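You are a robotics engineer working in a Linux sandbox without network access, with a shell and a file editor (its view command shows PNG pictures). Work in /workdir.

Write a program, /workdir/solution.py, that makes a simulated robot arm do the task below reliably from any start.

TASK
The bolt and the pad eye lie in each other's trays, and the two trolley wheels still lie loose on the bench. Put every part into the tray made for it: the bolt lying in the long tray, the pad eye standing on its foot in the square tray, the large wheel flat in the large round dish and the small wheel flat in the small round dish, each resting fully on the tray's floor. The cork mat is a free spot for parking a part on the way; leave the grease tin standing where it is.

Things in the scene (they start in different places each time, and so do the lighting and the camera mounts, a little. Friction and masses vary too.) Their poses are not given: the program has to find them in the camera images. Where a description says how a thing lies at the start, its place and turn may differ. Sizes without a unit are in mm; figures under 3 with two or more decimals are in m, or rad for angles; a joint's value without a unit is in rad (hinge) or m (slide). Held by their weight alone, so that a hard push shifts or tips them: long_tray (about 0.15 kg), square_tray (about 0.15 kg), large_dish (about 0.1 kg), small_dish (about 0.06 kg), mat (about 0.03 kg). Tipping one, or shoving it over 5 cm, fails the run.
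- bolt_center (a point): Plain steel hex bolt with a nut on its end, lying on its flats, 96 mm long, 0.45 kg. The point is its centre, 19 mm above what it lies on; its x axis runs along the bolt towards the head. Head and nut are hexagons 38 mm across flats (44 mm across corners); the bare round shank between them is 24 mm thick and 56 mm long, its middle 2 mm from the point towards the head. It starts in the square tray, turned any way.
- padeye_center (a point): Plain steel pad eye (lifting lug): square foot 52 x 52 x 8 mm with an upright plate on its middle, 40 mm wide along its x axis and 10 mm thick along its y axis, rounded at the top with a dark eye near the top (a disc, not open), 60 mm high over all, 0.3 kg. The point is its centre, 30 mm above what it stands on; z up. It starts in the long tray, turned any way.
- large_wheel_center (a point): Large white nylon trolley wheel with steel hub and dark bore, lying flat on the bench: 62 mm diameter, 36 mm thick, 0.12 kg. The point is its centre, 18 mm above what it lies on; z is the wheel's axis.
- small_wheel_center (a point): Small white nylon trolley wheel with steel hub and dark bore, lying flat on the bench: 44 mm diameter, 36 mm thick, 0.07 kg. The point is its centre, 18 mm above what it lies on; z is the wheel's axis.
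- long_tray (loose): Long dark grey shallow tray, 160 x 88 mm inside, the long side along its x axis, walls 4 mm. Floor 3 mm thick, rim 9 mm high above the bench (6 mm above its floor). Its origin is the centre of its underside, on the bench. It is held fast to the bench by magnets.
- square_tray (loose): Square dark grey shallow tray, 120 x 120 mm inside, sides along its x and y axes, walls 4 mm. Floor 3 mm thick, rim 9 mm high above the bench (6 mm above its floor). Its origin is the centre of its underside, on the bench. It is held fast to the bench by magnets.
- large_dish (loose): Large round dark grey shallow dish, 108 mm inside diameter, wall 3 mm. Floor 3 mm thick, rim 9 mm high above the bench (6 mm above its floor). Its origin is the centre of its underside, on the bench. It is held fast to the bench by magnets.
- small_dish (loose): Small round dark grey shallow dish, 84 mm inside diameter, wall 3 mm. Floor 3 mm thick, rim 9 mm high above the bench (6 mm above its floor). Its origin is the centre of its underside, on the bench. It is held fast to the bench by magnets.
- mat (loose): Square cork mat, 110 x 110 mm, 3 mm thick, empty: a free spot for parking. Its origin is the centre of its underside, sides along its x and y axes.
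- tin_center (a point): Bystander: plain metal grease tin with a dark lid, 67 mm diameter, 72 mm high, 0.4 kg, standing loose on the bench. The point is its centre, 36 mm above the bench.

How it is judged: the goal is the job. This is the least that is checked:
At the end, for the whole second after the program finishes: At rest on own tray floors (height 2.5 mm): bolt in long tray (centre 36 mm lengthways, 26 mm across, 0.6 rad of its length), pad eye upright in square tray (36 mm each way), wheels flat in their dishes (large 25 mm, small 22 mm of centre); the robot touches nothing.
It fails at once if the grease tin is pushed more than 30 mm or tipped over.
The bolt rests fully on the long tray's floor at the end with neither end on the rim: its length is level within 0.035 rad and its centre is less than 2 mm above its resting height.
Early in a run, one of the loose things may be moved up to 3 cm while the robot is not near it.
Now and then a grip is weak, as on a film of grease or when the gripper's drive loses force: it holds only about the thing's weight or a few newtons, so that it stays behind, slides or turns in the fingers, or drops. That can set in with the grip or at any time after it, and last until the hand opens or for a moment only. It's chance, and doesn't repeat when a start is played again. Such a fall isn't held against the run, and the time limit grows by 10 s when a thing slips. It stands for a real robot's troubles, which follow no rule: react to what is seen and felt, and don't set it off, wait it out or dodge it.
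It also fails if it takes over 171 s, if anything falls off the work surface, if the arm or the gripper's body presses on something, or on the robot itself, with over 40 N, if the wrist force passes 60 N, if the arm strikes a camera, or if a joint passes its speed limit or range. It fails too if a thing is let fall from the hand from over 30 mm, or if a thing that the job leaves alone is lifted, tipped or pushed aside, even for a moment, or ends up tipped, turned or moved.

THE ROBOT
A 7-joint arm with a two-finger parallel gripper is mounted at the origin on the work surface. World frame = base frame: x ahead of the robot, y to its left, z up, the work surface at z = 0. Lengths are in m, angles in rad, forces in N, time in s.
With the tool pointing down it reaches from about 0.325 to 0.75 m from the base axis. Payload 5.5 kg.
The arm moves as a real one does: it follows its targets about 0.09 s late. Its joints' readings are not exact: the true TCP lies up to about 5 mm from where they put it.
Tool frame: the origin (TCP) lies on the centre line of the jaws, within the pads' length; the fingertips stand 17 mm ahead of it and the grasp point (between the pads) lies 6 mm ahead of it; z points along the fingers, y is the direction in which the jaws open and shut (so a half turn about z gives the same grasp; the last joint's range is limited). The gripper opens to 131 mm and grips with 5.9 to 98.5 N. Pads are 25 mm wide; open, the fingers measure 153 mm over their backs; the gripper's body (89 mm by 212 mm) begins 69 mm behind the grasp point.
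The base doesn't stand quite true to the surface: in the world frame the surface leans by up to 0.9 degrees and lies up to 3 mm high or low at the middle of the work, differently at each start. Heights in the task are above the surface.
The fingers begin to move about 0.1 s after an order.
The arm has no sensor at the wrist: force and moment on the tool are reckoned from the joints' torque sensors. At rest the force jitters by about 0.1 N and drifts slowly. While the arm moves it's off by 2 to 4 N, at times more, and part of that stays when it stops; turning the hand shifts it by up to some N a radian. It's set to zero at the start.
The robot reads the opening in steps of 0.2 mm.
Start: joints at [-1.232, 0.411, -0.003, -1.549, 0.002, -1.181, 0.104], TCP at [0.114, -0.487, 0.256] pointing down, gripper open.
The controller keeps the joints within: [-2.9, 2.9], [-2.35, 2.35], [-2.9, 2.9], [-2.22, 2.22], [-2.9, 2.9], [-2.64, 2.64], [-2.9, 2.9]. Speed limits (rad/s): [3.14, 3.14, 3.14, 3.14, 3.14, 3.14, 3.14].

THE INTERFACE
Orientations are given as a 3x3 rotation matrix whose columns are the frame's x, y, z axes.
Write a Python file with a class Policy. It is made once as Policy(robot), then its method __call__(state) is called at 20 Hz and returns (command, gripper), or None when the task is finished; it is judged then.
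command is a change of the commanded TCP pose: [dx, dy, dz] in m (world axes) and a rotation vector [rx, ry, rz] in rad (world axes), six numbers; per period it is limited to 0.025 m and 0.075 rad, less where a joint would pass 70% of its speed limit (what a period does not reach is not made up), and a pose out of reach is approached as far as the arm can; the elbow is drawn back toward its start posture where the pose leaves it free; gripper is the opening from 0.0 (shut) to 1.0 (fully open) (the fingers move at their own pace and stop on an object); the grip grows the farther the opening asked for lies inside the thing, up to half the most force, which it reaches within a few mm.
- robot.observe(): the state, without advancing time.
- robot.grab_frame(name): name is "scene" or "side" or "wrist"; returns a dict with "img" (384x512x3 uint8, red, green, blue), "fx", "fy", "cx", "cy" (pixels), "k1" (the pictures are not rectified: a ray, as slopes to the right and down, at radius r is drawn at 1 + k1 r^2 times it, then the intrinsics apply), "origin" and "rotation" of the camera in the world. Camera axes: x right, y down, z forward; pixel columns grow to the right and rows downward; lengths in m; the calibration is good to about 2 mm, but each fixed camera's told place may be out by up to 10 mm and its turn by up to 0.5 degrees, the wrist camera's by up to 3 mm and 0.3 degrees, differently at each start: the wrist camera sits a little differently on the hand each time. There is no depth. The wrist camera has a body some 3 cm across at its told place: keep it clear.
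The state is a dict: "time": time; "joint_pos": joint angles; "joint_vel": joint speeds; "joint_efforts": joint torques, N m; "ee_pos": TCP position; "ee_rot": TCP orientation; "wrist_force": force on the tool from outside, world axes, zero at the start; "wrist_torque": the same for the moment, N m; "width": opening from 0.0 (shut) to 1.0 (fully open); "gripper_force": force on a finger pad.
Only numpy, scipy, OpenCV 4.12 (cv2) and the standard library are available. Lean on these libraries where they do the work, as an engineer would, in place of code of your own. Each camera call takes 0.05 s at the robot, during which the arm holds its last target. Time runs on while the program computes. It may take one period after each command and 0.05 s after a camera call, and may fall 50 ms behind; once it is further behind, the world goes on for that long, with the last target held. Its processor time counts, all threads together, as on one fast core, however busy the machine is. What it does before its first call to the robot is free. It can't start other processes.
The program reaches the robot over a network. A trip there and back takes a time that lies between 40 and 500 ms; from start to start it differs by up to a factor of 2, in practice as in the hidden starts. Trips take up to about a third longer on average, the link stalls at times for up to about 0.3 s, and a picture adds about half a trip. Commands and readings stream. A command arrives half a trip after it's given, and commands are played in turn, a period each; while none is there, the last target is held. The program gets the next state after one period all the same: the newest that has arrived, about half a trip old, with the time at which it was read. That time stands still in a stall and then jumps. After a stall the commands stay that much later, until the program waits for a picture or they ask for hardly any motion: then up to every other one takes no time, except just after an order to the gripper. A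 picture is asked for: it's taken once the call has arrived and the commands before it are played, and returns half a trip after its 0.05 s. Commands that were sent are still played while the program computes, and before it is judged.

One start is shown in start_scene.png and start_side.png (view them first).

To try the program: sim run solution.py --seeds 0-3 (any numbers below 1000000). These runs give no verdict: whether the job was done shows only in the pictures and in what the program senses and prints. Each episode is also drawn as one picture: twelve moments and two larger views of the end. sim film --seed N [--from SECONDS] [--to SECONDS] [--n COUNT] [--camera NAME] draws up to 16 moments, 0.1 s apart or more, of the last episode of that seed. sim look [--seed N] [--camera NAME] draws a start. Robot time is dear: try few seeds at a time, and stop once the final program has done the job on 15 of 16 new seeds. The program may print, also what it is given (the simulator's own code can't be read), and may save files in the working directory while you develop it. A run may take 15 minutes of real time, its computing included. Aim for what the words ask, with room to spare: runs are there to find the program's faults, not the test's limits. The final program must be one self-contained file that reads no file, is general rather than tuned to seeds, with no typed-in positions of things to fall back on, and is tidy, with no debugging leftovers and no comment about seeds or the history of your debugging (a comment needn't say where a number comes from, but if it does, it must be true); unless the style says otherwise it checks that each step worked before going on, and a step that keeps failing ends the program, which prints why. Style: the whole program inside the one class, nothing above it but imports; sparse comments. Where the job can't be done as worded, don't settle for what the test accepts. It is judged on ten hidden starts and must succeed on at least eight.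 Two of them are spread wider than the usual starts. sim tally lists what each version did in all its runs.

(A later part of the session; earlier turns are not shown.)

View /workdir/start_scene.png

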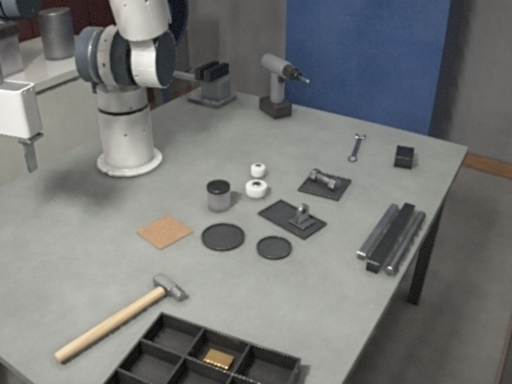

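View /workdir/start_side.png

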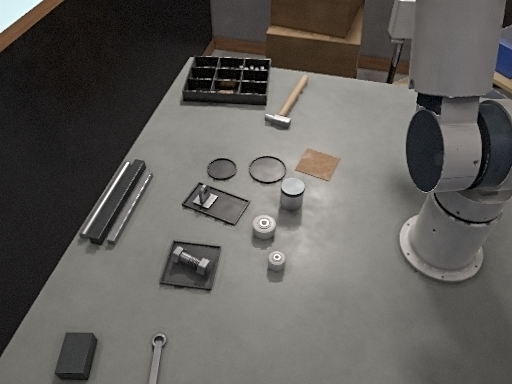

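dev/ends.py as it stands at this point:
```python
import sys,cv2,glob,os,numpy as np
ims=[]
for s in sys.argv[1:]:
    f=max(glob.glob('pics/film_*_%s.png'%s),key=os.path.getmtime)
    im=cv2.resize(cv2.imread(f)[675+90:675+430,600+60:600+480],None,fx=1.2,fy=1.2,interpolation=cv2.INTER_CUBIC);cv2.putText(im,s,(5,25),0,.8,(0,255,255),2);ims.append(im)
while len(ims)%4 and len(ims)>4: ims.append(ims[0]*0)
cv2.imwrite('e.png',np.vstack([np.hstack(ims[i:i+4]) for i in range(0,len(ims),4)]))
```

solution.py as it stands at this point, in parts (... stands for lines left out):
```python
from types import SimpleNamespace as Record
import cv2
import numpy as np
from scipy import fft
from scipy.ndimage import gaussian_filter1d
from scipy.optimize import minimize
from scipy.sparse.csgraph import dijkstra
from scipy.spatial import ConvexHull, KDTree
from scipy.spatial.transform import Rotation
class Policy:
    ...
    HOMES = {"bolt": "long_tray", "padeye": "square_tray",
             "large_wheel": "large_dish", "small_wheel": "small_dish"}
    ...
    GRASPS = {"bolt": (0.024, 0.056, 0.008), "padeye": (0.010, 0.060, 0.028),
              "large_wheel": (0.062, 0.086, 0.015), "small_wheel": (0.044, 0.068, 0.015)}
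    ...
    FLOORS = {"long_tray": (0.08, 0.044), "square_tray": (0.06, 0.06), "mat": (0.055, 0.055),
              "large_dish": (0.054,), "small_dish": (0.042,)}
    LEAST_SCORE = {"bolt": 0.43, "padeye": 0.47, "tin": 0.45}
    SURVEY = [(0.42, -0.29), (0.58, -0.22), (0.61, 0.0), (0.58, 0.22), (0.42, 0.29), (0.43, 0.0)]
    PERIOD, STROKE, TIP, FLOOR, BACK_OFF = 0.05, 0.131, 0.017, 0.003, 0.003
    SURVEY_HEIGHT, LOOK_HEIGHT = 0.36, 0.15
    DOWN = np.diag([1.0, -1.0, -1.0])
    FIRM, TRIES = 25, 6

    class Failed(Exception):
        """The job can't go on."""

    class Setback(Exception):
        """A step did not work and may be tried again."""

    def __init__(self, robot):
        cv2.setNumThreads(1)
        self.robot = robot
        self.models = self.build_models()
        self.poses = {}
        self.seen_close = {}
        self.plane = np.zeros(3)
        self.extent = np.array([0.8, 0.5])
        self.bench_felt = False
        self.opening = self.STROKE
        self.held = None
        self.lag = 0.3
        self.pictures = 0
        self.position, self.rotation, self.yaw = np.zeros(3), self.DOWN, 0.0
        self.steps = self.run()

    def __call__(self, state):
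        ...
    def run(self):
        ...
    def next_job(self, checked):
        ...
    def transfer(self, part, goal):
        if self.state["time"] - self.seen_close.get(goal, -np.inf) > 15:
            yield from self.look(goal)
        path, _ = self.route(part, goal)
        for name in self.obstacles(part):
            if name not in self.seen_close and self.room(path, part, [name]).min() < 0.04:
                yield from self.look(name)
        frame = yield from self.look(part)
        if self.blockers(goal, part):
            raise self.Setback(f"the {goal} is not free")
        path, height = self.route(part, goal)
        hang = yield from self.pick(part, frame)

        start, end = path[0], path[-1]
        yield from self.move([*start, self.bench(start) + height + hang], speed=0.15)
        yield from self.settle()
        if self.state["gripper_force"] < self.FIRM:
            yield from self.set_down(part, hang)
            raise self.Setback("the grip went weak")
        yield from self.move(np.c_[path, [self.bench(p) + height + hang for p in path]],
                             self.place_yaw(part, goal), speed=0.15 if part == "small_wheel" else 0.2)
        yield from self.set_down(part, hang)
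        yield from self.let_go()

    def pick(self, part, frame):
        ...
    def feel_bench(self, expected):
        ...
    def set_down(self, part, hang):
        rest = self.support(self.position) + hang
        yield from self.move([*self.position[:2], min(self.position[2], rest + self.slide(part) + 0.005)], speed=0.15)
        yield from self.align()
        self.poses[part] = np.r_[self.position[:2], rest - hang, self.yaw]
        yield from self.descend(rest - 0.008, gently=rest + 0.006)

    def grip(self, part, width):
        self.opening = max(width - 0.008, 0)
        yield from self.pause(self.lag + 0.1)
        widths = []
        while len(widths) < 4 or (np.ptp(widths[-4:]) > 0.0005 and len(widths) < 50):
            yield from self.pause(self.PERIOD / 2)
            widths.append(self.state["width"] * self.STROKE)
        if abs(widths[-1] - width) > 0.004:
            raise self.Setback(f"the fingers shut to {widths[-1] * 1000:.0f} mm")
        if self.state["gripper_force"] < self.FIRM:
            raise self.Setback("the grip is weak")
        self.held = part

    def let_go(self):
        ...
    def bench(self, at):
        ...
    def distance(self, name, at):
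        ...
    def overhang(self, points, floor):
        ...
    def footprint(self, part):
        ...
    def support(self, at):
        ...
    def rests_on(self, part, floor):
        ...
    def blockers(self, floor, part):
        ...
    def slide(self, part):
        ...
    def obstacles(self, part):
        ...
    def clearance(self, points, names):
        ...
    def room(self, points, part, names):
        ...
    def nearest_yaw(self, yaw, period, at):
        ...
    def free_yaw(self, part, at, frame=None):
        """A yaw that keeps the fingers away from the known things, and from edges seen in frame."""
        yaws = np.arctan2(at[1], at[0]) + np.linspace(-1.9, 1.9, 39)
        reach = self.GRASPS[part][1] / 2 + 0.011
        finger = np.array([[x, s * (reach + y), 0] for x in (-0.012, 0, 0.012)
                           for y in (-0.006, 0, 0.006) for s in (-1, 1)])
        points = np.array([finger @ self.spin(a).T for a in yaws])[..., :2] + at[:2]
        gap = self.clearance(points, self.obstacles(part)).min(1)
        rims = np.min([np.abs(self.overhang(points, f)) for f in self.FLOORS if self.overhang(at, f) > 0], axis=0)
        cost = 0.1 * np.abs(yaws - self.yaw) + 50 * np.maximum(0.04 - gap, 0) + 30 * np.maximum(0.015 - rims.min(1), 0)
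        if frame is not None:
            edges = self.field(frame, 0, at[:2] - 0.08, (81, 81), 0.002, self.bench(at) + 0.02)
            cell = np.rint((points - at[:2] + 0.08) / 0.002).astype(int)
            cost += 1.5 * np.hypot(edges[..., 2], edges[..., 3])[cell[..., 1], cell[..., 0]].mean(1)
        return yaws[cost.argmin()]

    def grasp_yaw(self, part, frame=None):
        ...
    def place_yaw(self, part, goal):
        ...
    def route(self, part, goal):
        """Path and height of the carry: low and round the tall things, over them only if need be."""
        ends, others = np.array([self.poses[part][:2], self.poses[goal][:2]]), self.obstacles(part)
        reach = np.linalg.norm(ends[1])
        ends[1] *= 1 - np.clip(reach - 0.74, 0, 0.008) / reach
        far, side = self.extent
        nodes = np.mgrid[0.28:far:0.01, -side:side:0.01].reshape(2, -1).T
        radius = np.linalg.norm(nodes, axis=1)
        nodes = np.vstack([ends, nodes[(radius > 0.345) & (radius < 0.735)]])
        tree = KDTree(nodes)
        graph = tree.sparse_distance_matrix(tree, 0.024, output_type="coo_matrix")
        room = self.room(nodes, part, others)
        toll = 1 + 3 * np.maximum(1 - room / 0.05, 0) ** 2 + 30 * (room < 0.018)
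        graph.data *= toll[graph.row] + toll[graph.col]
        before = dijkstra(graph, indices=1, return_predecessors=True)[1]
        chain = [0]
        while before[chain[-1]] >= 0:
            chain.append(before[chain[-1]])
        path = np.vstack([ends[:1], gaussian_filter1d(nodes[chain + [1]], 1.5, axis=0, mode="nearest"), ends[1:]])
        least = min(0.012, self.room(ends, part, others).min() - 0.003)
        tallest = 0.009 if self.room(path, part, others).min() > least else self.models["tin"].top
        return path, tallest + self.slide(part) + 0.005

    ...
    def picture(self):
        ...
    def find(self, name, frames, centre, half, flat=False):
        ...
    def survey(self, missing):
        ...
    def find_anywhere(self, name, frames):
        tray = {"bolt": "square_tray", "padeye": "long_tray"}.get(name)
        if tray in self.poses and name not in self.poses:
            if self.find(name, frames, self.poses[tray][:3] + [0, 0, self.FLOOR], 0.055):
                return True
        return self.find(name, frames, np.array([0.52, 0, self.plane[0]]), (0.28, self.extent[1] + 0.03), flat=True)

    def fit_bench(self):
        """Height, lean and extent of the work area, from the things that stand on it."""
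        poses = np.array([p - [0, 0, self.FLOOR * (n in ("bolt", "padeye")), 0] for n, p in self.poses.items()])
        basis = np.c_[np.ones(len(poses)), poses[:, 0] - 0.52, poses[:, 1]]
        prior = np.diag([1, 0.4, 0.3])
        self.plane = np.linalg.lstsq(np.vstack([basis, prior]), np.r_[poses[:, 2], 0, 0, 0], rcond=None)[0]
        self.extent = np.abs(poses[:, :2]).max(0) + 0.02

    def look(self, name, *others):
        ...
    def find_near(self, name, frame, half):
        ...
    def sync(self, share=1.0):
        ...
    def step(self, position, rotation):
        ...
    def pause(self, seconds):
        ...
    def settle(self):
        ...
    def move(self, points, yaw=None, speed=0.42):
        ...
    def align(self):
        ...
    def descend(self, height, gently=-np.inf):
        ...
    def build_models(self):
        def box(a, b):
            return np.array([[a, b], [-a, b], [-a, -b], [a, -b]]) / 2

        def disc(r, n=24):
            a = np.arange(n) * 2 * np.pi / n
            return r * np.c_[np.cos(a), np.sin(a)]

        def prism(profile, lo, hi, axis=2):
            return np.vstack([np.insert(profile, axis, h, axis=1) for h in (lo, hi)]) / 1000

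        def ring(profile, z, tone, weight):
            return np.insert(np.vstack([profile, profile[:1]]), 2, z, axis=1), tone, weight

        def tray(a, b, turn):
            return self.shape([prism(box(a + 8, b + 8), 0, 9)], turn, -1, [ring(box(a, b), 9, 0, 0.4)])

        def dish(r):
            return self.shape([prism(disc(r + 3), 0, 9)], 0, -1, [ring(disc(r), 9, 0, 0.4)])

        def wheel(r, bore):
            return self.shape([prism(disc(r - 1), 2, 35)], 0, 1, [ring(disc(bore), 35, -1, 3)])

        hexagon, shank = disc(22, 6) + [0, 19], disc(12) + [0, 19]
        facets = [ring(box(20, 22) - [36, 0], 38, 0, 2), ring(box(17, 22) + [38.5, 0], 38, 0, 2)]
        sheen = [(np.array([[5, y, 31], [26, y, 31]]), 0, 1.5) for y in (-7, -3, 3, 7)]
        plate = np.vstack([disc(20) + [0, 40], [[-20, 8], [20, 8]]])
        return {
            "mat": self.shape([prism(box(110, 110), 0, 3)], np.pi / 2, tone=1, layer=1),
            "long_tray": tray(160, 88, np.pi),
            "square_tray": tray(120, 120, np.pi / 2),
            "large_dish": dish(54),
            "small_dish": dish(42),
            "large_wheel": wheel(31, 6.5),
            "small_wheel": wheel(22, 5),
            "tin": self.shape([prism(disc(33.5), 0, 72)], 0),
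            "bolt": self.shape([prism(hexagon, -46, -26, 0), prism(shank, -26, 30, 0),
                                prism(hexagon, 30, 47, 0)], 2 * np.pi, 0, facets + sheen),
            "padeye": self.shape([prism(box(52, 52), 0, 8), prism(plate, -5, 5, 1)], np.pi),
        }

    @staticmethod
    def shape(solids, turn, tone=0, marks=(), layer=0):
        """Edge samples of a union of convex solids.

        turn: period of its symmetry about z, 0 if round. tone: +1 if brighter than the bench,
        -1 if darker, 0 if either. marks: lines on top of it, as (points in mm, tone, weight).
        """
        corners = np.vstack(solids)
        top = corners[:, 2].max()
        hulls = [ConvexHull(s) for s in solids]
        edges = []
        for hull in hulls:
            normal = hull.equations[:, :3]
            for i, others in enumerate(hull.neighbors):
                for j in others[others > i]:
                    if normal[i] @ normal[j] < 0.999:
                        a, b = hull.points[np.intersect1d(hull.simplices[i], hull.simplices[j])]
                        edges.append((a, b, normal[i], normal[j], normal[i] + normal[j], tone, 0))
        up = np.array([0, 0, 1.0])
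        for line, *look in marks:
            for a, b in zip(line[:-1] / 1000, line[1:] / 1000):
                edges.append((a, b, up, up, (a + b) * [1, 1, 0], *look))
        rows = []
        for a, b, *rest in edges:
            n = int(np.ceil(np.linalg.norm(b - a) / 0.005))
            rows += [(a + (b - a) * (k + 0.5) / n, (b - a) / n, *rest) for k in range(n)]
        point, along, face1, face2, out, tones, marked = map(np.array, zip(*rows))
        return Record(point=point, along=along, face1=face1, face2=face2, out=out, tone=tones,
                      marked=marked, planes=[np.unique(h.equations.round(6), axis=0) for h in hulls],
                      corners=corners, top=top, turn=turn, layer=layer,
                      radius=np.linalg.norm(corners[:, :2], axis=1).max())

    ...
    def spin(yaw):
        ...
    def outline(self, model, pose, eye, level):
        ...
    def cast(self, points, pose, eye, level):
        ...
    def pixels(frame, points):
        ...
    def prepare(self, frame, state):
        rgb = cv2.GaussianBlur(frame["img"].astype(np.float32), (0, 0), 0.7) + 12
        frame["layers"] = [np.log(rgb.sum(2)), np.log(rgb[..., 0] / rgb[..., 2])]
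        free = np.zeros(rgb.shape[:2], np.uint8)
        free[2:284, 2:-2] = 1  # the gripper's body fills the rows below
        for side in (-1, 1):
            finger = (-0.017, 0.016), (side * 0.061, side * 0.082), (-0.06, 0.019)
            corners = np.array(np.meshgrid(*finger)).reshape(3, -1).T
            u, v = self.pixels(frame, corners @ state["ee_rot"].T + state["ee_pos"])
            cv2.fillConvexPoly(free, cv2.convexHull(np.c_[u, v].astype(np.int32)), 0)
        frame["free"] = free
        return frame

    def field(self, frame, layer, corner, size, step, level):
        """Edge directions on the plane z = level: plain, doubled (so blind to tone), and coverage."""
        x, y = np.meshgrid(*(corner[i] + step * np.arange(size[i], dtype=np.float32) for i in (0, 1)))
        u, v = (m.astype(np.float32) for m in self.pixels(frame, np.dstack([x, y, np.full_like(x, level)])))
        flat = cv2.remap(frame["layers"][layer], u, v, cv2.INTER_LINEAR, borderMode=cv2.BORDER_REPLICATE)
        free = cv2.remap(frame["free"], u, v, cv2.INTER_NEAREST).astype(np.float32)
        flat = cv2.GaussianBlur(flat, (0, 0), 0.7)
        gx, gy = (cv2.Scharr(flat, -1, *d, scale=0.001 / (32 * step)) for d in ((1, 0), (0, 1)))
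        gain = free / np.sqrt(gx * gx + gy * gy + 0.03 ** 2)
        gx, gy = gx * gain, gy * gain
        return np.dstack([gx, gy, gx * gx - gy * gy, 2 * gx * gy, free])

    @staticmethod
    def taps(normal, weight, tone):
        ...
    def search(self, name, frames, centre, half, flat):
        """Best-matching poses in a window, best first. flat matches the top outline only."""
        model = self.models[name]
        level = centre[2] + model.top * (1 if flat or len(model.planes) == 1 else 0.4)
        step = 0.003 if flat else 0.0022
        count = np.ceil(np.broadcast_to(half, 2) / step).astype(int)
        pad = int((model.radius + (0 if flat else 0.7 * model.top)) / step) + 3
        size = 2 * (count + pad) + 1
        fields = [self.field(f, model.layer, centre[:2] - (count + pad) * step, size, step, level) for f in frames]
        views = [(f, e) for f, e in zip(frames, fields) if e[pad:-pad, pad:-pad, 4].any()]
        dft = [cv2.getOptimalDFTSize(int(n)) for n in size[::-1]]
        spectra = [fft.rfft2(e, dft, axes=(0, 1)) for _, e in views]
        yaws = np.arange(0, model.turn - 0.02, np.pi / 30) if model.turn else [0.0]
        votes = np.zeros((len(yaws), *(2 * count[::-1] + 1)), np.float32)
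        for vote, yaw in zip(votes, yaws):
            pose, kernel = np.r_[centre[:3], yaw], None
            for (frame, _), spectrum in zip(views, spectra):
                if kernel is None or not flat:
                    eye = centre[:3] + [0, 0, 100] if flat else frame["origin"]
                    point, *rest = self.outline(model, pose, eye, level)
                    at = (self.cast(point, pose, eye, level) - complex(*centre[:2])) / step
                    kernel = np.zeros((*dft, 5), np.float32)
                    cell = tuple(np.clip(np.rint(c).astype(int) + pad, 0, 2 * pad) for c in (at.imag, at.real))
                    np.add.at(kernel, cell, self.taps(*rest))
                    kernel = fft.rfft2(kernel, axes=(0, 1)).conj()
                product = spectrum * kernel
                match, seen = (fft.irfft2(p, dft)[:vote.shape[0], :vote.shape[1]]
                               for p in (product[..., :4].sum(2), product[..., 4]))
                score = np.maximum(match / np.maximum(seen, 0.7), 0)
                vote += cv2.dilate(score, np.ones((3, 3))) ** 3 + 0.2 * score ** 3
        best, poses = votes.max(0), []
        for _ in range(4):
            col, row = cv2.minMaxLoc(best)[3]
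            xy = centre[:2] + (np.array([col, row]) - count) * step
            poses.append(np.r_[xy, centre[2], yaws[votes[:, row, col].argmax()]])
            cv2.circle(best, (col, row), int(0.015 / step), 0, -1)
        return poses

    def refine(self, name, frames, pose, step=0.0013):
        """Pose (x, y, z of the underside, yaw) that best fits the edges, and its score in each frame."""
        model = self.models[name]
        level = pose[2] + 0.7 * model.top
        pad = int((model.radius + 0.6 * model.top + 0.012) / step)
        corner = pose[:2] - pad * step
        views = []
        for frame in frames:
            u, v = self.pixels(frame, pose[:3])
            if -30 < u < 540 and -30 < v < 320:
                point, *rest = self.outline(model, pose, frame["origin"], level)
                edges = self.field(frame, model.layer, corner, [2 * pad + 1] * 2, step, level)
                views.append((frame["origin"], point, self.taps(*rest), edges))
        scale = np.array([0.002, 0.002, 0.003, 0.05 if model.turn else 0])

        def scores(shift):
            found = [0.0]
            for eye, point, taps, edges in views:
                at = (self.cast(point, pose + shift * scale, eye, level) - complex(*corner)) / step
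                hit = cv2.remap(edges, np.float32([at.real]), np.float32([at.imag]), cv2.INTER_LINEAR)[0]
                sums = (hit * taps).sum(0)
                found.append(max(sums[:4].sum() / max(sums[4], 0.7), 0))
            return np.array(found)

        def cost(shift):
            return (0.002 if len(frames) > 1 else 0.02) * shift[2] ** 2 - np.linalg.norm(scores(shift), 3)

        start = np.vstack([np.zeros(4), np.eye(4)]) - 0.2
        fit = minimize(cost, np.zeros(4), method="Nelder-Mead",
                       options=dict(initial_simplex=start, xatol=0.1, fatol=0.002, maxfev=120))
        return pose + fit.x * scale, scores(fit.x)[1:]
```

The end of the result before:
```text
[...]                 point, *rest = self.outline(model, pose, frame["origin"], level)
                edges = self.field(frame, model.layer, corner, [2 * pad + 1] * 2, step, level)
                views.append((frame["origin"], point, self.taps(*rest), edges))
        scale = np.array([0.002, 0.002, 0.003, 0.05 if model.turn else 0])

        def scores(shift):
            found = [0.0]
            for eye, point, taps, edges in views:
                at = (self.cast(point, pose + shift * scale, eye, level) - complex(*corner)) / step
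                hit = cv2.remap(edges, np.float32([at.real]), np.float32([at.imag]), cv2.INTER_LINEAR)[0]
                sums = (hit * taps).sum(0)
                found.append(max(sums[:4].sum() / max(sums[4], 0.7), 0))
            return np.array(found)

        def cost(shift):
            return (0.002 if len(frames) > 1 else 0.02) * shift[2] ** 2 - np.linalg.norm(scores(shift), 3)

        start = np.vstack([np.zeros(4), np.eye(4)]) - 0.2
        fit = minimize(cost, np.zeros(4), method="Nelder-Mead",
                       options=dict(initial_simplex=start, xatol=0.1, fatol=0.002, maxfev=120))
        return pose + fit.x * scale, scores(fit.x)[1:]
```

```bash
cd /workdir; cp solution.py dev/old.py; python3 - <<'E'
exec(open('dev/ed.py').read())
rep("        self.extent = np.array([0.8, 0.5])\n","        self.area = np.array([[0.28, -0.48], [0.76, 0.48]])\n")
rep("        self.extent = np.abs(poses[:, :2]).max(0) + 0.02\n","        self.area = np.array([[0.28, poses[:, 1].min() - 0.02], poses[:, :2].max(0) + 0.02])\n")
rep('''        far, side = self.extent
        nodes = np.mgrid[0.28:far:0.01, -side:side:0.01]''','''        (near, right), (far, left) = self.area
        nodes = np.mgrid[near:far:0.01, right:left:0.01]''')
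rep("        return self.find(name, frames, np.array([0.52, 0, self.plane[0]]), (0.28, self.extent[1] + 0.03), flat=True)",
"        centre, half = np.r_[self.area.mean(0), self.plane[0]], np.ptp(self.area, axis=0) / 2 + 0.04\n        return self.find(name, frames, centre, half, flat=True)")
rep('''        yield from self.descend(rest - 0.008, gently=rest + 0.006)
''','''        yield from self.descend(rest - 0.008, gently=rest + 0.006)
        if self.position[2] > rest + 0.012:  # too early to trust: feel once more
            yield from self.pause(0.6)
            yield from self.descend(rest - 0.008, gently=np.inf)
''')
between("        flat = cv2.remap(frame[\"layers\"]","        gain = free",'''        free = cv2.remap(frame["free"], u, v, cv2.INTER_NEAREST).astype(np.float32)
        gx = gy = np.zeros_like(free)
        for layer in layers:
            flat = cv2.remap(frame[layer], u, v, cv2.INTER_LINEAR, borderMode=cv2.BORDER_REPLICATE)
            flat = cv2.GaussianBlur(flat, (0, 0), 0.7)
            dx, dy = (cv2.Scharr(flat, -1, *d, scale=0.001 / (32 * step)) for d in ((1, 0), (0, 1)))
            gx, gy = np.where(dx * dx + dy * dy > gx * gx + gy * gy, (dx, dy), (gx, gy))
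''')
rep("def field(self, frame, layer,","def field(self, frame, layers,")
rep('''frame["layers"] = [np.log(rgb.sum(2)), np.log(rgb[..., 0] / rgb[..., 2])]''','''frame["grey"], frame["warmth"] = np.log(rgb.sum(2)), np.log(rgb[..., 0] / rgb[..., 2])''')
rep("self.field(frame, 0,",'self.field(frame, ["grey"],')
rep("tone=1, layer=1",'tone=1, layers=["warmth"]')
rep("marks=(), layer=0",'marks=(), layers=("grey",)')
rep("layer=layer,","layers=layers,")
s=s.replace("model.layer,","model.layers,")
rep("prism(plate, -5, 5, 1)], np.pi),","prism(plate, -5, 5, 1)], np.pi,\n                                 layers=[\"grey\", \"warmth\"]),")
rep('''        start, end = path[0], path[-1]
        yield from self.move([*start, self.bench(start) + height + hang], speed=0.15)
''','''        path = np.c_[path, [self.bench(p) + height + hang for p in path]]
        yield from self.move(path[0], speed=0.15)
''')
rep('''        yield from self.move(np.c_[path, [self.bench(p) + height + hang for p in path]],
                             self.place_yaw(part, goal), speed=0.15 if part == "small_wheel" else 0.2)
''','''        yield from self.move(path, self.place_yaw(part, goal), speed=0.15 if part == "small_wheel" else 0.2)
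''')
rep('''        return self.nearest_yaw(pose[3], np.pi, pose) if part == "bolt" and goal == "long_tray" \\
            else self.free_yaw(part, pose)
''','''        if (part, goal) == ("bolt", "long_tray"):
            return self.nearest_yaw(pose[3], np.pi, pose)
        return self.free_yaw(part, pose)
''')
rep("    FIRM, TRIES = 25, 6\n","    FIRM_GRIP, TRIES = 25, 6\n"); s=s.replace("self.FIRM:","self.FIRM_GRIP:")
rep('''        def scores(shift):
            found = [0.0]''','''        def scores(shift):
            found = []''')
rep("np.linalg.norm(scores(shift), 3)","np.cbrt(np.sum(scores(shift) ** 3))")
rep("scores(fit.x)[1:]","scores(fit.x)")
save()
E
sed -e "s/'bolt'/'padeye'/g" -e "s/^exec.*/exec(open(sys.argv[1]).read())/" dev/off3.py > dev/off5.py; export OMP_NUM_THREADS=1; python3 dev/off5.py dev/old.py & python3 dev/off5.py solution.py; wait; awk 'length>120' solution.py; sed -n '/def route/,/def settle/p' solution.py
```

```text
dev/old.py close [0.45 0.52 0.54 0.57 0.57 0.58 0.58 0.58] 0.7 survey [0.65 0.66 0.67 0.67] false [0.5  0.5  0.53 0.56 0.58] shift [0.92 0.97 2.45 3.07] global false [0.32 0.32 0.39 0.4 ]
solution.py close [0.47 0.54 0.58 0.59 0.63 0.63 0.64 0.65] 0.72 survey [0.65 0.66 0.67 0.67] false [0.5  0.5  0.53 0.56 0.57] shift [0.97 0.99 1.44 2.45] global false [0.32 0.32 0.39 0.4 ]
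    def route(self, part, goal):
        """Path and height of the carry: low and round the tall things, over them only if need be."""
        ends, others = np.array([self.poses[part][:2], self.poses[goal][:2]]), self.obstacles(part)
        reach = np.linalg.norm(ends[1])
        ends[1] *= 1 - np.clip(reach - 0.74, 0, 0.008) / reach
        (near, right), (far, left) = self.area
        nodes = np.mgrid[near:far:0.01, right:left:0.01].reshape(2, -1).T
        radius = np.linalg.norm(nodes, axis=1)
        nodes = np.vstack([ends, nodes[(radius > 0.345) & (radius < 0.735)]])
        tree = KDTree(nodes)
        graph = tree.sparse_distance_matrix(tree, 0.024, output_type="coo_matrix")
        room = self.room(nodes, part, others)
        toll = 1 + 3 * np.maximum(1 - room / 0.05, 0) ** 2 + 30 * (room < 0.018)
        graph.data *= toll[graph.row] + toll[graph.col]
        before = dijkstra(graph, indices=1, return_predecessors=True)[1]
        chain = [0]
        while before[chain[-1]] >= 0:
            chain.append(before[chain[-1]])
        path = np.vstack([ends[:1], gaussian_filter1d(nodes[chain + [1]], 1.5, axis=0, mode="nearest"), ends[1:]])
        least = min(0.012, self.room(ends, part, others).min() - 0.003)
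        tallest = 0.009 if self.room(path, part, others).min() > least else self.models["tin"].top
        return path, tallest + self.slide(part) + 0.005

    # ---- looking

    def picture(self):
        yield from self.settle()
        for _ in range(20):
            if self.state["width"] > 0.96:
                break
            yield from self.pause(self.PERIOD)
        asked = self.robot.observe()["time"]
        frame = self.robot.grab_frame("wrist")
        self.state = self.robot.observe()
        self.lag += 0.3 * (0.1 + (self.state["time"] - asked) / 1.5 - self.lag)
        self.pictures += 1
        self.sync(max(1 / self.pictures, 0.15))
        return self.prepare(frame, self.state)

    def find(self, name, frames, centre, half, flat=False):
        """Updates the thing's pose if it is seen in the window."""
        fits = [self.refine(name, frames, pose) for pose in self.search(name, frames, centre, half, flat)]
        for pose, scores in sorted(fits, key=lambda fit: -np.sum(fit[1] ** 3)):
            in_reach = name not in self.HOMES or np.linalg.norm(pose[:2]) < 0.79
            if in_reach and scores.max(initial=0) > self.LEAST_SCORE.get(name, 0.58):
                self.poses[name] = pose
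                return True
        return False

    def survey(self, missing):
        """Finds the named things anywhere in reach; what is missed gets a second sweep."""
        frames = []
        for shift in ([0, 0], [-0.04, 0.06]):
            spots = np.array(self.SURVEY) + shift * np.sign(self.SURVEY)
            for spot in spots[::-1] if self.position[1] > 0 else spots:
                yield from self.move([*spot, self.SURVEY_HEIGHT], 0.0)
                frames.append((yield from self.picture()))
            missing = [name for name in missing if not self.find_anywhere(name, frames)]
            if not missing:
                return
        raise self.Failed(f"can't find {', '.join(missing)} upright and in reach")

    def find_anywhere(self, name, frames):
        tray = {"bolt": "square_tray", "padeye": "long_tray"}.get(name)
        if tray in self.poses and name not in self.poses:
            if self.find(name, frames, self.poses[tray][:3] + [0, 0, self.FLOOR], 0.055):
                return True
        centre, half = np.r_[self.area.mean(0), self.plane[0]], np.ptp(self.area, axis=0) / 2 + 0.04
        return self.find(name, frames, centre, half, flat=True)

    def fit_bench(self):
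        """Height, lean and extent of the work area, from the things that stand on it."""
        poses = np.array([p - [0, 0, self.FLOOR * (n in ("bolt", "padeye")), 0] for n, p in self.poses.items()])
        basis = np.c_[np.ones(len(poses)), poses[:, 0] - 0.52, poses[:, 1]]
        prior = np.diag([1, 0.4, 0.3])
        self.plane = np.linalg.lstsq(np.vstack([basis, prior]), np.r_[poses[:, 2], 0, 0, 0], rcond=None)[0]
        self.area = np.array([[0.28, poses[:, 1].min() - 0.02], poses[:, :2].max(0) + 0.02])

    def look(self, name, *others):
        """Measures a thing, and others beside it, from close above."""
        for attempt in range(3):
            pose = self.poses[name]
            yaw = self.grasp_yaw(name) if name in self.HOMES else self.nearest_yaw(self.yaw, np.pi / 2, pose)
            if attempt:
                yaw = self.nearest_yaw(yaw + np.pi / 2, np.pi, pose)
            radius = np.linalg.norm(pose[:2])
            spot = pose[:2] * np.clip(radius, 0.36, 0.71) / radius
            yield from self.move([*spot, self.LOOK_HEIGHT + 0.07 * (attempt == 1)], yaw)
            frame = yield from self.picture()
            missing = [n for n in (name, *others) if not self.find_near(n, frame, 0.13 if attempt == 1 else 0.055)]
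            for other in self.obstacles(name):
                u, v = self.pixels(frame, self.poses[other][:3] + [0, 0, self.models[other].top])
                if 30 < u < 480 and 30 < v < 230:
                    self.find_near(other, frame, 0.036)
            if not missing and attempt != 1:
                return frame
            if missing and attempt == 1:
                yield from self.survey(missing)
        raise self.Setback(f"can't make out the {name} from close")

    def find_near(self, name, frame, half):
        pose = self.poses[name]
        level = self.support(pose) if name in self.HOMES else self.bench(pose)
        found = self.find(name, [frame], np.r_[pose[:2], level], half)
        if found:
            self.seen_close[name] = self.state["time"]
        return found

    # ---- motion

    def sync(self, share=1.0):
        """Draws the pose that motion is planned from toward the one measured at rest."""
        gap = self.state["ee_pos"] - self.position
        twist = Rotation.from_matrix(self.state["ee_rot"] @ self.rotation.T).as_rotvec()
        if np.linalg.norm(gap) > 0.004 or np.linalg.norm(twist) > 0.02:
            share = 1.0
        self.position = self.position + share * gap
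        self.rotation = Rotation.from_rotvec(share * twist).as_matrix() @ self.rotation
        turn = np.arctan2(self.rotation[1, 0], self.rotation[0, 0]) - self.yaw
        self.yaw += (turn + np.pi) % (2 * np.pi) - np.pi

    def step(self, position, rotation):
        turn = Rotation.from_matrix(rotation @ self.rotation.T).as_rotvec()
        command = np.r_[position - self.position, turn]
        self.position, self.rotation = position, rotation
        yield command, min(self.opening / self.STROKE, 1.0)
        if self.held and self.state["gripper_force"] > 1:
            self.poses[self.held][:2] = self.state["ee_pos"][:2]
        elif self.held and self.state["width"] * self.STROKE < self.GRASPS[self.held][0] - 0.005:
            raise self.Setback("it slipped from the fingers")

    def pause(self, seconds):
        until = self.state["time"] + seconds
        while self.state["time"] < until:
            yield from self.step(self.position, self.rotation)

    def settle(self):
```

```bash
cd /workdir; python3 - <<'E'
exec(open('dev/ed.py').read())
rep('''        nodes = np.vstack([ends, nodes[(radius > 0.345) & (radius < 0.735)]])
''','''        by_an_end = np.linalg.norm(nodes[:, None] - ends, axis=2).min(1) < 0.04
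        nodes = np.vstack([ends, nodes[(radius > 0.345) & (radius < 0.735) | by_an_end]])
''')
save()
E
md5sum solution.py; sim run solution.py --seeds 2001-2004 && sim run solution.py --seeds 2005-2008; python3 dev/ends.py $(seq 2001 2008)
```

View /workdir/e.png

```text
da67e64f05177f738baab65207a0e42a  solution.py
seed 2001: ran (108.87 s, 3.52 s of it while the program computed)
  peaks (forces smoothed over 0.04 s; joint_speed as a share of its limit): {'wrist_N': 23.87, 'joint_speed': 0.42}
  printed:
    107.4 s: every part was seen in its tray
seed 2002: ran (109.8 s, 3.42 s of it while the program computed)
  peaks (forces smoothed over 0.04 s; joint_speed as a share of its limit): {'wrist_N': 24.72, 'joint_speed': 0.5}
  printed:
    108.4 s: every part was seen in its tray
seed 2003: ran (111.78 s, 3.6 s of it while the program computed)
  peaks (forces smoothed over 0.04 s; joint_speed as a share of its limit): {'wrist_N': 28.94, 'joint_speed': 0.47}
  printed:
    110.4 s: every part was seen in its tray
seed 2004: ran (98.53 s, 3.42 s of it while the program computed)
  peaks (forces smoothed over 0.04 s; joint_speed as a share of its limit): {'wrist_N': 24.0, 'joint_speed': 0.41}
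  printed:
    97.1 s: every part was seen in its tray
seed 2001 drawn, picture: /workdir/pics/film_32_2001.png
seed 2002 drawn, picture: /workdir/pics/film_32_2002.png
seed 2003 drawn, picture: /workdir/pics/film_32_2003.png
seed 2004 drawn, picture: /workdir/pics/film_32_2004.png
4 run
seed 2005: ran (110.44 s, 3.54 s of it while the program computed)
  peaks (forces smoothed over 0.04 s; joint_speed as a share of its limit): {'wrist_N': 24.73, 'joint_speed': 0.58}
  printed:
    109.0 s: every part was seen in its tray
seed 2006: ran (106.22 s, 3.58 s of it while the program computed)
  peaks (forces smoothed over 0.04 s; joint_speed as a share of its limit): {'wrist_N': 25.94, 'joint_speed': 0.58}
  printed:
    104.8 s: every part was seen in its tray
seed 2007: ran (112.09 s, 3.57 s of it while the program computed)
  peaks (forces smoothed over 0.04 s; joint_speed as a share of its limit): {'wrist_N': 27.54, 'joint_speed': 0.49}
  printed:
    110.7 s: every part was seen in its tray
seed 2008: ran (112.52 s, 3.52 s of it while the program computed)
  peaks (forces smoothed over 0.04 s; joint_speed as a share of its limit): {'wrist_N': 22.38, 'joint_speed': 0.5}
  printed:
    95.5 s, padeye: it slipped from the fingers
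    111.1 s: every part was seen in its tray
seed 2005 drawn, picture: /workdir/pics/film_36_2005.png
seed 2006 drawn, picture: /workdir/pics/film_36_2006.png
seed 2007 drawn, picture: /workdir/pics/film_36_2007.png
seed 2008 drawn, picture: /workdir/pics/film_36_2008.png
4 run
```

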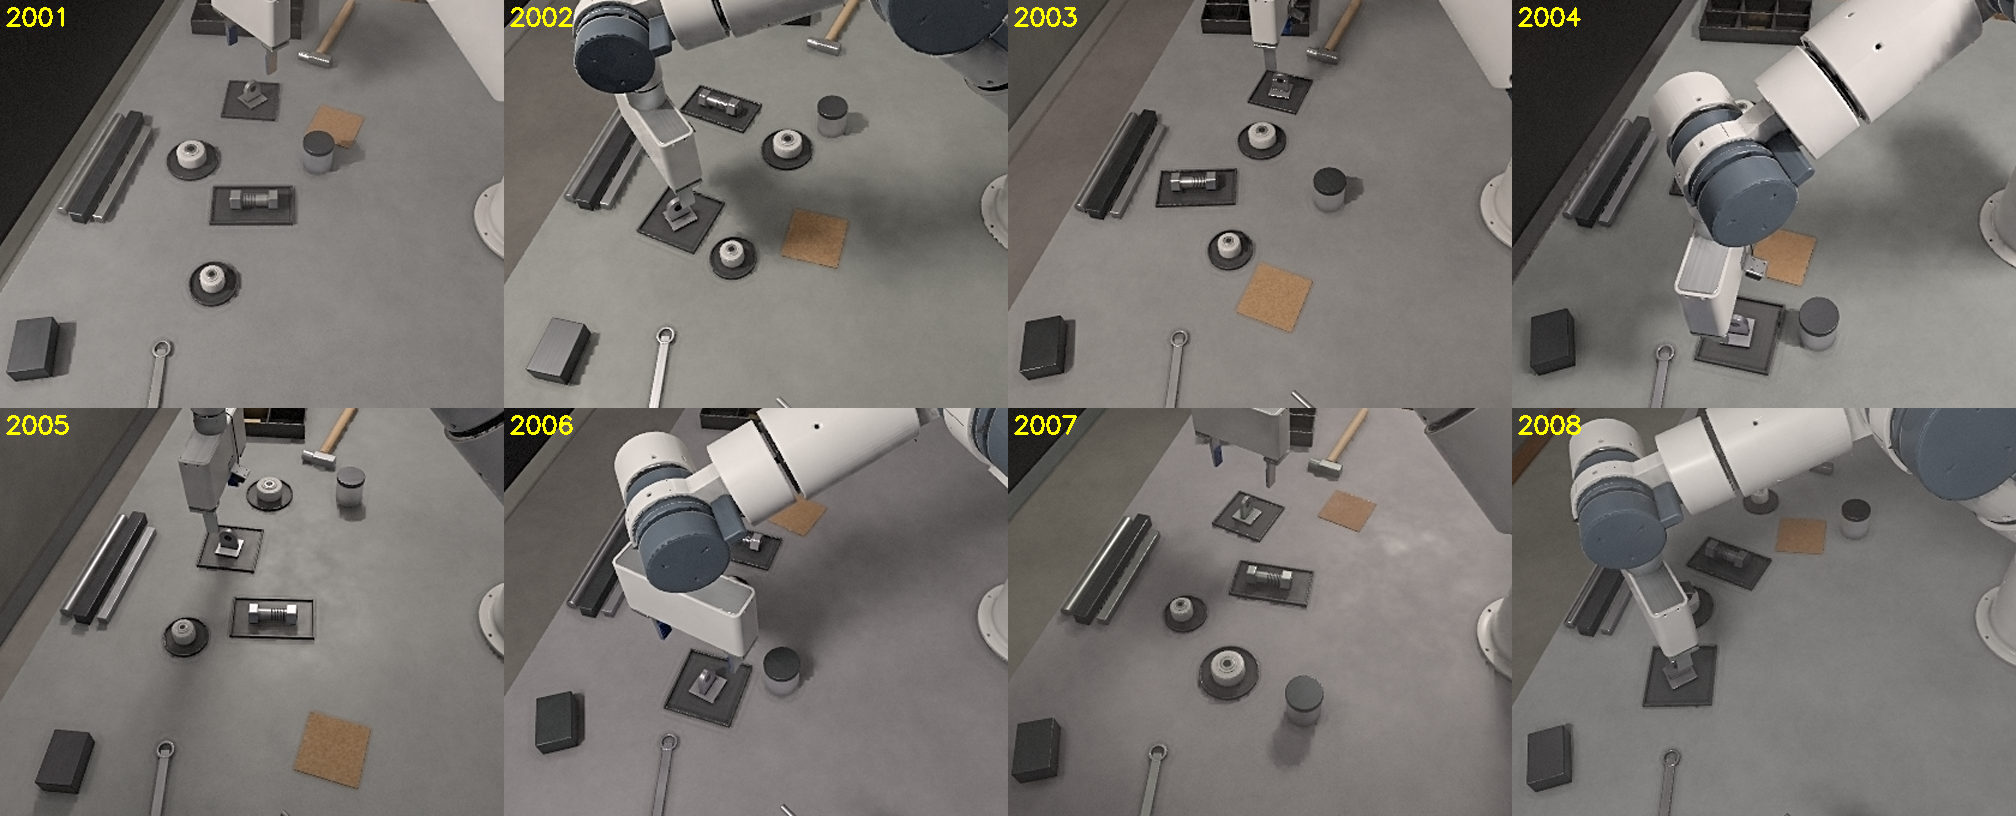

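```bash
cd /workdir; sim run solution.py --seeds 2009-2012 && sim run solution.py --seeds 2013-2016; python3 dev/ends.py $(seq 2009 2016)
python3 - <<'E'
import cv2,glob,numpy as np
rows=[]
for s in range(2001,2017):
    im=cv2.imread(glob.glob('pics/film_*_%d.png'%s)[0])
    c=[cv2.resize(im[y+65:y+180,x+80:x+235],None,fx=1.6,fy=1.6,interpolation=cv2.INTER_CUBIC) for x,y in((0,0),(900,450))]
    t=np.hstack(c);cv2.putText(t,str(s),(3,16),0,.55,(0,255,255),2);rows.append(t)
cv2.imwrite('v.png',np.vstack([np.hstack(rows[i:i+4]) for i in range(0,16,4)]))
E
```

View /workdir/e.png

View /workdir/v.png

```text
seed 2009: ran (102.78 s, 3.47 s of it while the program computed)
  peaks (forces smoothed over 0.04 s; joint_speed as a share of its limit): {'wrist_N': 21.53, 'joint_speed': 0.43}
  printed:
    101.4 s: every part was seen in its tray
seed 2010: ran (117.22 s, 3.24 s of it while the program computed)
  peaks (forces smoothed over 0.04 s; joint_speed as a share of its limit): {'wrist_N': 28.96, 'joint_speed': 0.49}
  printed:
    115.8 s: every part was seen in its tray
seed 2011: ran (108.37 s, 3.48 s of it while the program computed)
  peaks (forces smoothed over 0.04 s; joint_speed as a share of its limit): {'wrist_N': 25.71, 'joint_speed': 0.55}
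  printed:
    107.0 s: every part was seen in its tray
seed 2012: ran (110.03 s, 3.15 s of it while the program computed)
  peaks (forces smoothed over 0.04 s; joint_speed as a share of its limit): {'wrist_N': 25.87, 'joint_speed': 0.42}
  printed:
    108.6 s: every part was seen in its tray
seed 2009 drawn, picture: /workdir/pics/film_40_2009.png
seed 2010 drawn, picture: /workdir/pics/film_40_2010.png
seed 2011 drawn, picture: /workdir/pics/film_40_2011.png
seed 2012 drawn, picture: /workdir/pics/film_40_2012.png
4 run
seed 2013: ran (113.86 s, 3.49 s of it while the program computed)
  peaks (forces smoothed over 0.04 s; joint_speed as a share of its limit): {'wrist_N': 25.75, 'joint_speed': 0.5}
  printed:
    112.4 s: every part was seen in its tray
seed 2014: ran (119.38 s, 3.4 s of it while the program computed)
  peaks (forces smoothed over 0.04 s; joint_speed as a share of its limit): {'wrist_N': 22.53, 'joint_speed': 0.38}
  printed:
    59.9 s, padeye: it slipped from the fingers
    118.0 s: every part was seen in its tray
seed 2015: ran (108.12 s, 3.53 s of it while the program computed)
  peaks (forces smoothed over 0.04 s; joint_speed as a share of its limit): {'wrist_N': 23.41, 'joint_speed': 0.41}
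  printed:
    106.7 s: every part was seen in its tray
seed 2016: ran (110.3 s, 3.31 s of it while the program computed)
  peaks (forces smoothed over 0.04 s; joint_speed as a share of its limit): {'wrist_N': 25.61, 'joint_speed': 0.37}
  printed:
    108.9 s: every part was seen in its tray
seed 2013 drawn, picture: /workdir/pics/film_44_2013.png
seed 2014 drawn, picture: /workdir/pics/film_44_2014.png
seed 2015 drawn, picture: /workdir/pics/film_44_2015.png
seed 2016 drawn, picture: /workdir/pics/film_44_2016.png
4 run
```

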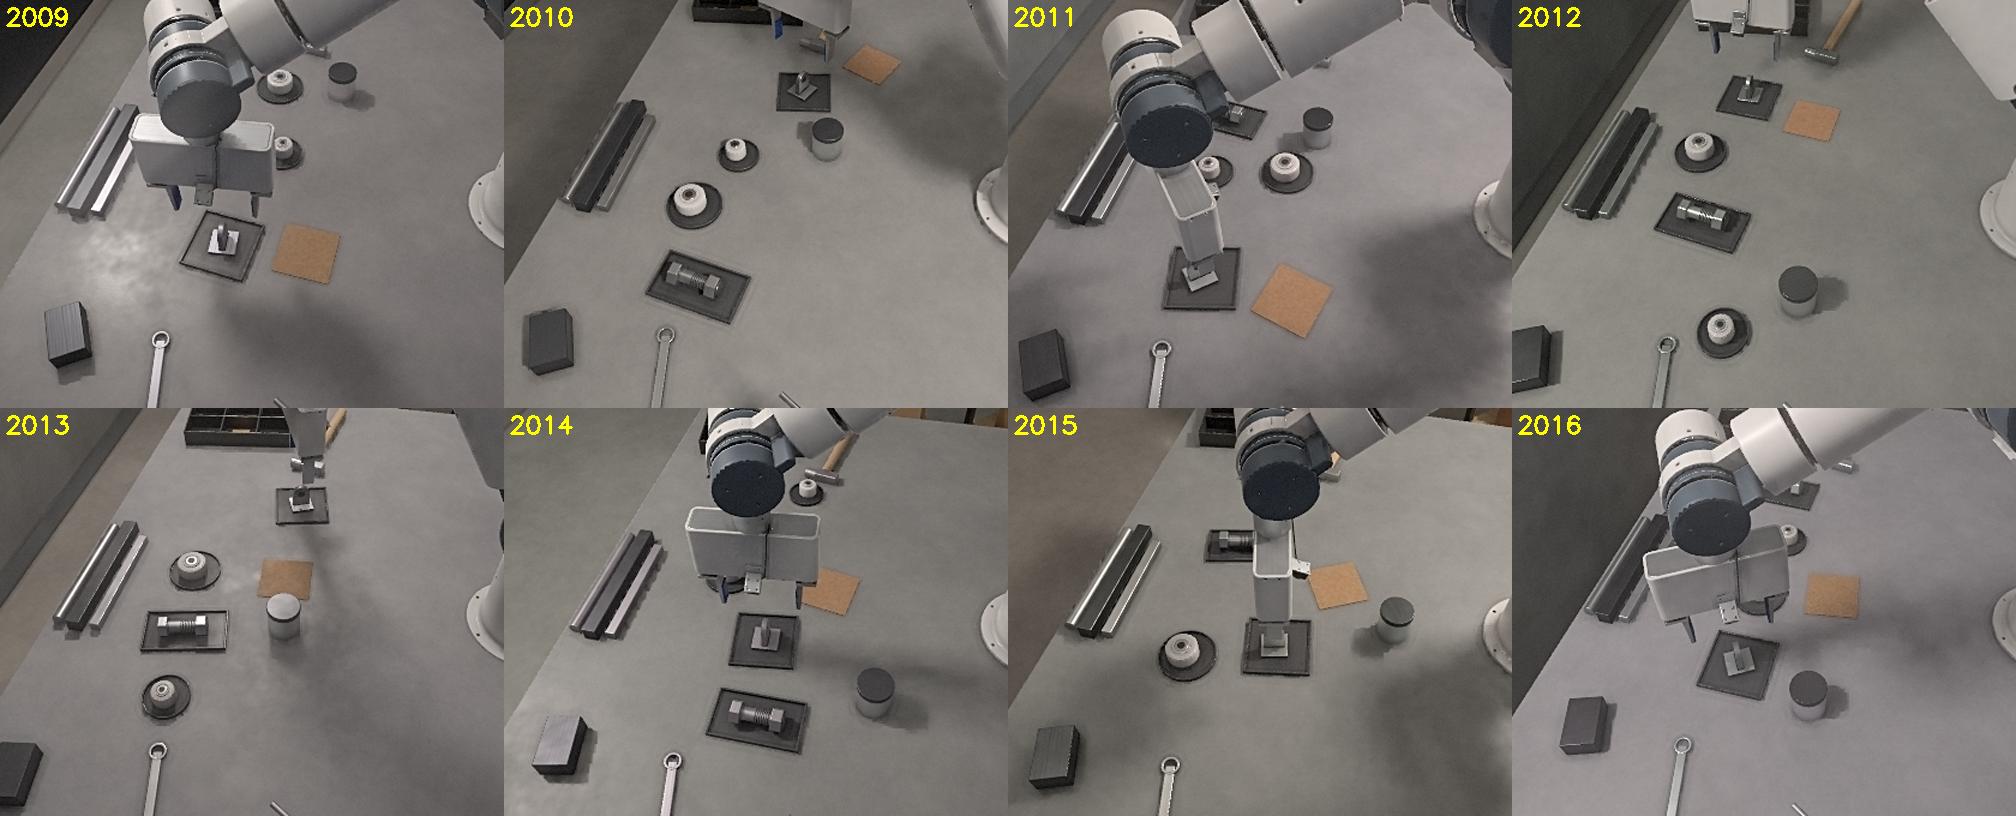

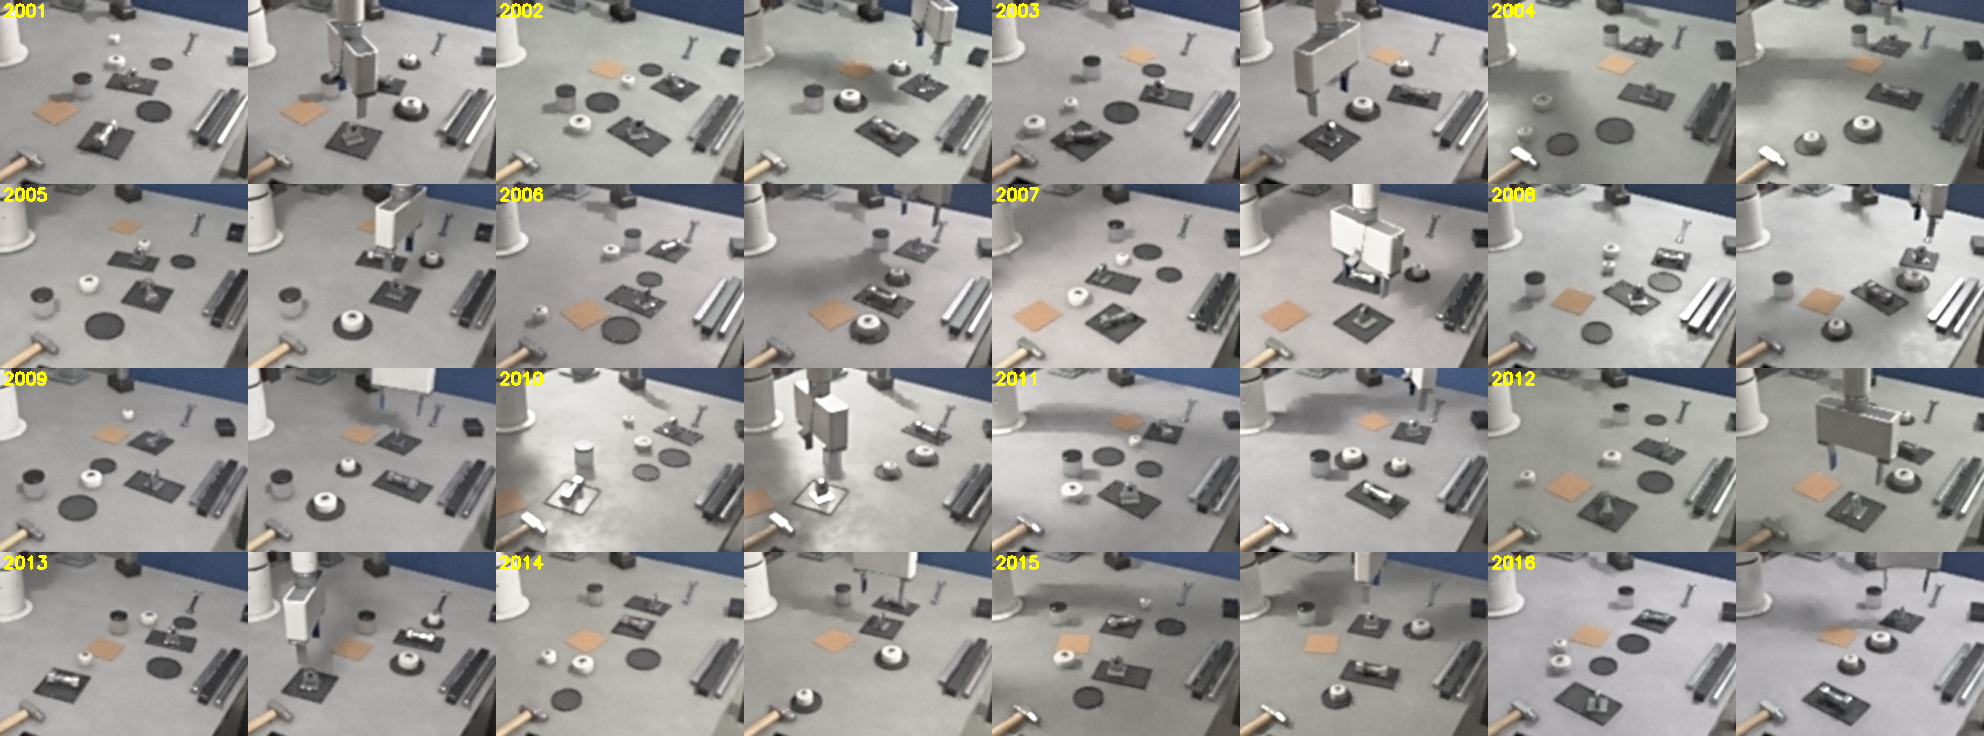

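```bash
cd /workdir; md5sum solution.py; wc -l solution.py; grep -nE "seed|open\(|pickle|print\(" solution.py; rm -rf v.png v0.png v1.png e.png __pycache__; sim tally
```

```text
da67e64f05177f738baab65207a0e42a  solution.py
691 solution.py
61:            print(f"Giving up: {reason}")
85:                print(f"{self.state['time']:.1f} s, {part}: {reason}")
91:        print(f"{self.state['time']:.1f} s: every part was seen in its tray")
213:    def footprint(self, part):
221:        return self.overhang(self.footprint(part), floor).max() < -0.007
224:        return [p for p in self.HOMES if p != part and self.overhang(self.footprint(p), floor).min() < -0.005]
version 1, dev/probe.py: 1 runs, on seeds 1; peak wrist force 3 N, highest fall 0 mm, largest shift of a thing to be left alone 0 mm
version 2, dev/probe.py: 6 runs, on seeds 2-7; peak wrist force 6 N, highest fall 0 mm, largest shift of a thing to be left alone 0 mm
version 3, dev/traced.py: 1 runs, on seeds 1; peak wrist force 45 N, highest fall 0 mm, largest shift of a thing to be left alone 0 mm
version 4, dev/traced.py: 1 runs, on seeds 1; peak wrist force 44 N, highest fall 1 mm, largest shift of a thing to be left alone 4 mm
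version 5, dev/traced.py: 4 runs, on seeds 2-5; peak wrist force 41 N, highest fall 0 mm, largest shift of a thing to be left alone 3 mm
version 6, dev/traced.py: 4 runs, on seeds 4,6-8; peak wrist force 38 N, highest fall 0 mm, largest shift of a thing to be left alone 2 mm
version 7, dev/traced.py: 4 runs, on seeds 100-103; peak wrist force 45 N, highest fall 1 mm, largest shift of a thing to be left alone 0 mm
version 8, dev/inj_drop.py: 2 runs, on seeds 101-102; peak wrist force 26 N, highest fall 30 mm, largest shift of a thing to be left alone 0 mm
version 9, dev/inj_off.py: 1 runs, on seeds 103; peak wrist force 26 N, highest fall 0 mm, largest shift of a thing to be left alone 0 mm
version 10, dev/inj_drop.py: 3 runs, on seeds 100-101,103; peak wrist force 64 N, highest fall 34 mm, largest shift of a thing to be left alone 1 mm
version 11, dev/inj_drop.py: 1 runs, on seeds 103; peak wrist force 29 N, highest fall 27 mm, largest shift of a thing to be left alone 1 mm
version 12, solution.py as it stands: 16 runs, on seeds 2001-2016; peak wrist force 29 N, highest fall 0 mm, largest shift of a thing to be left alone 0 mm
```

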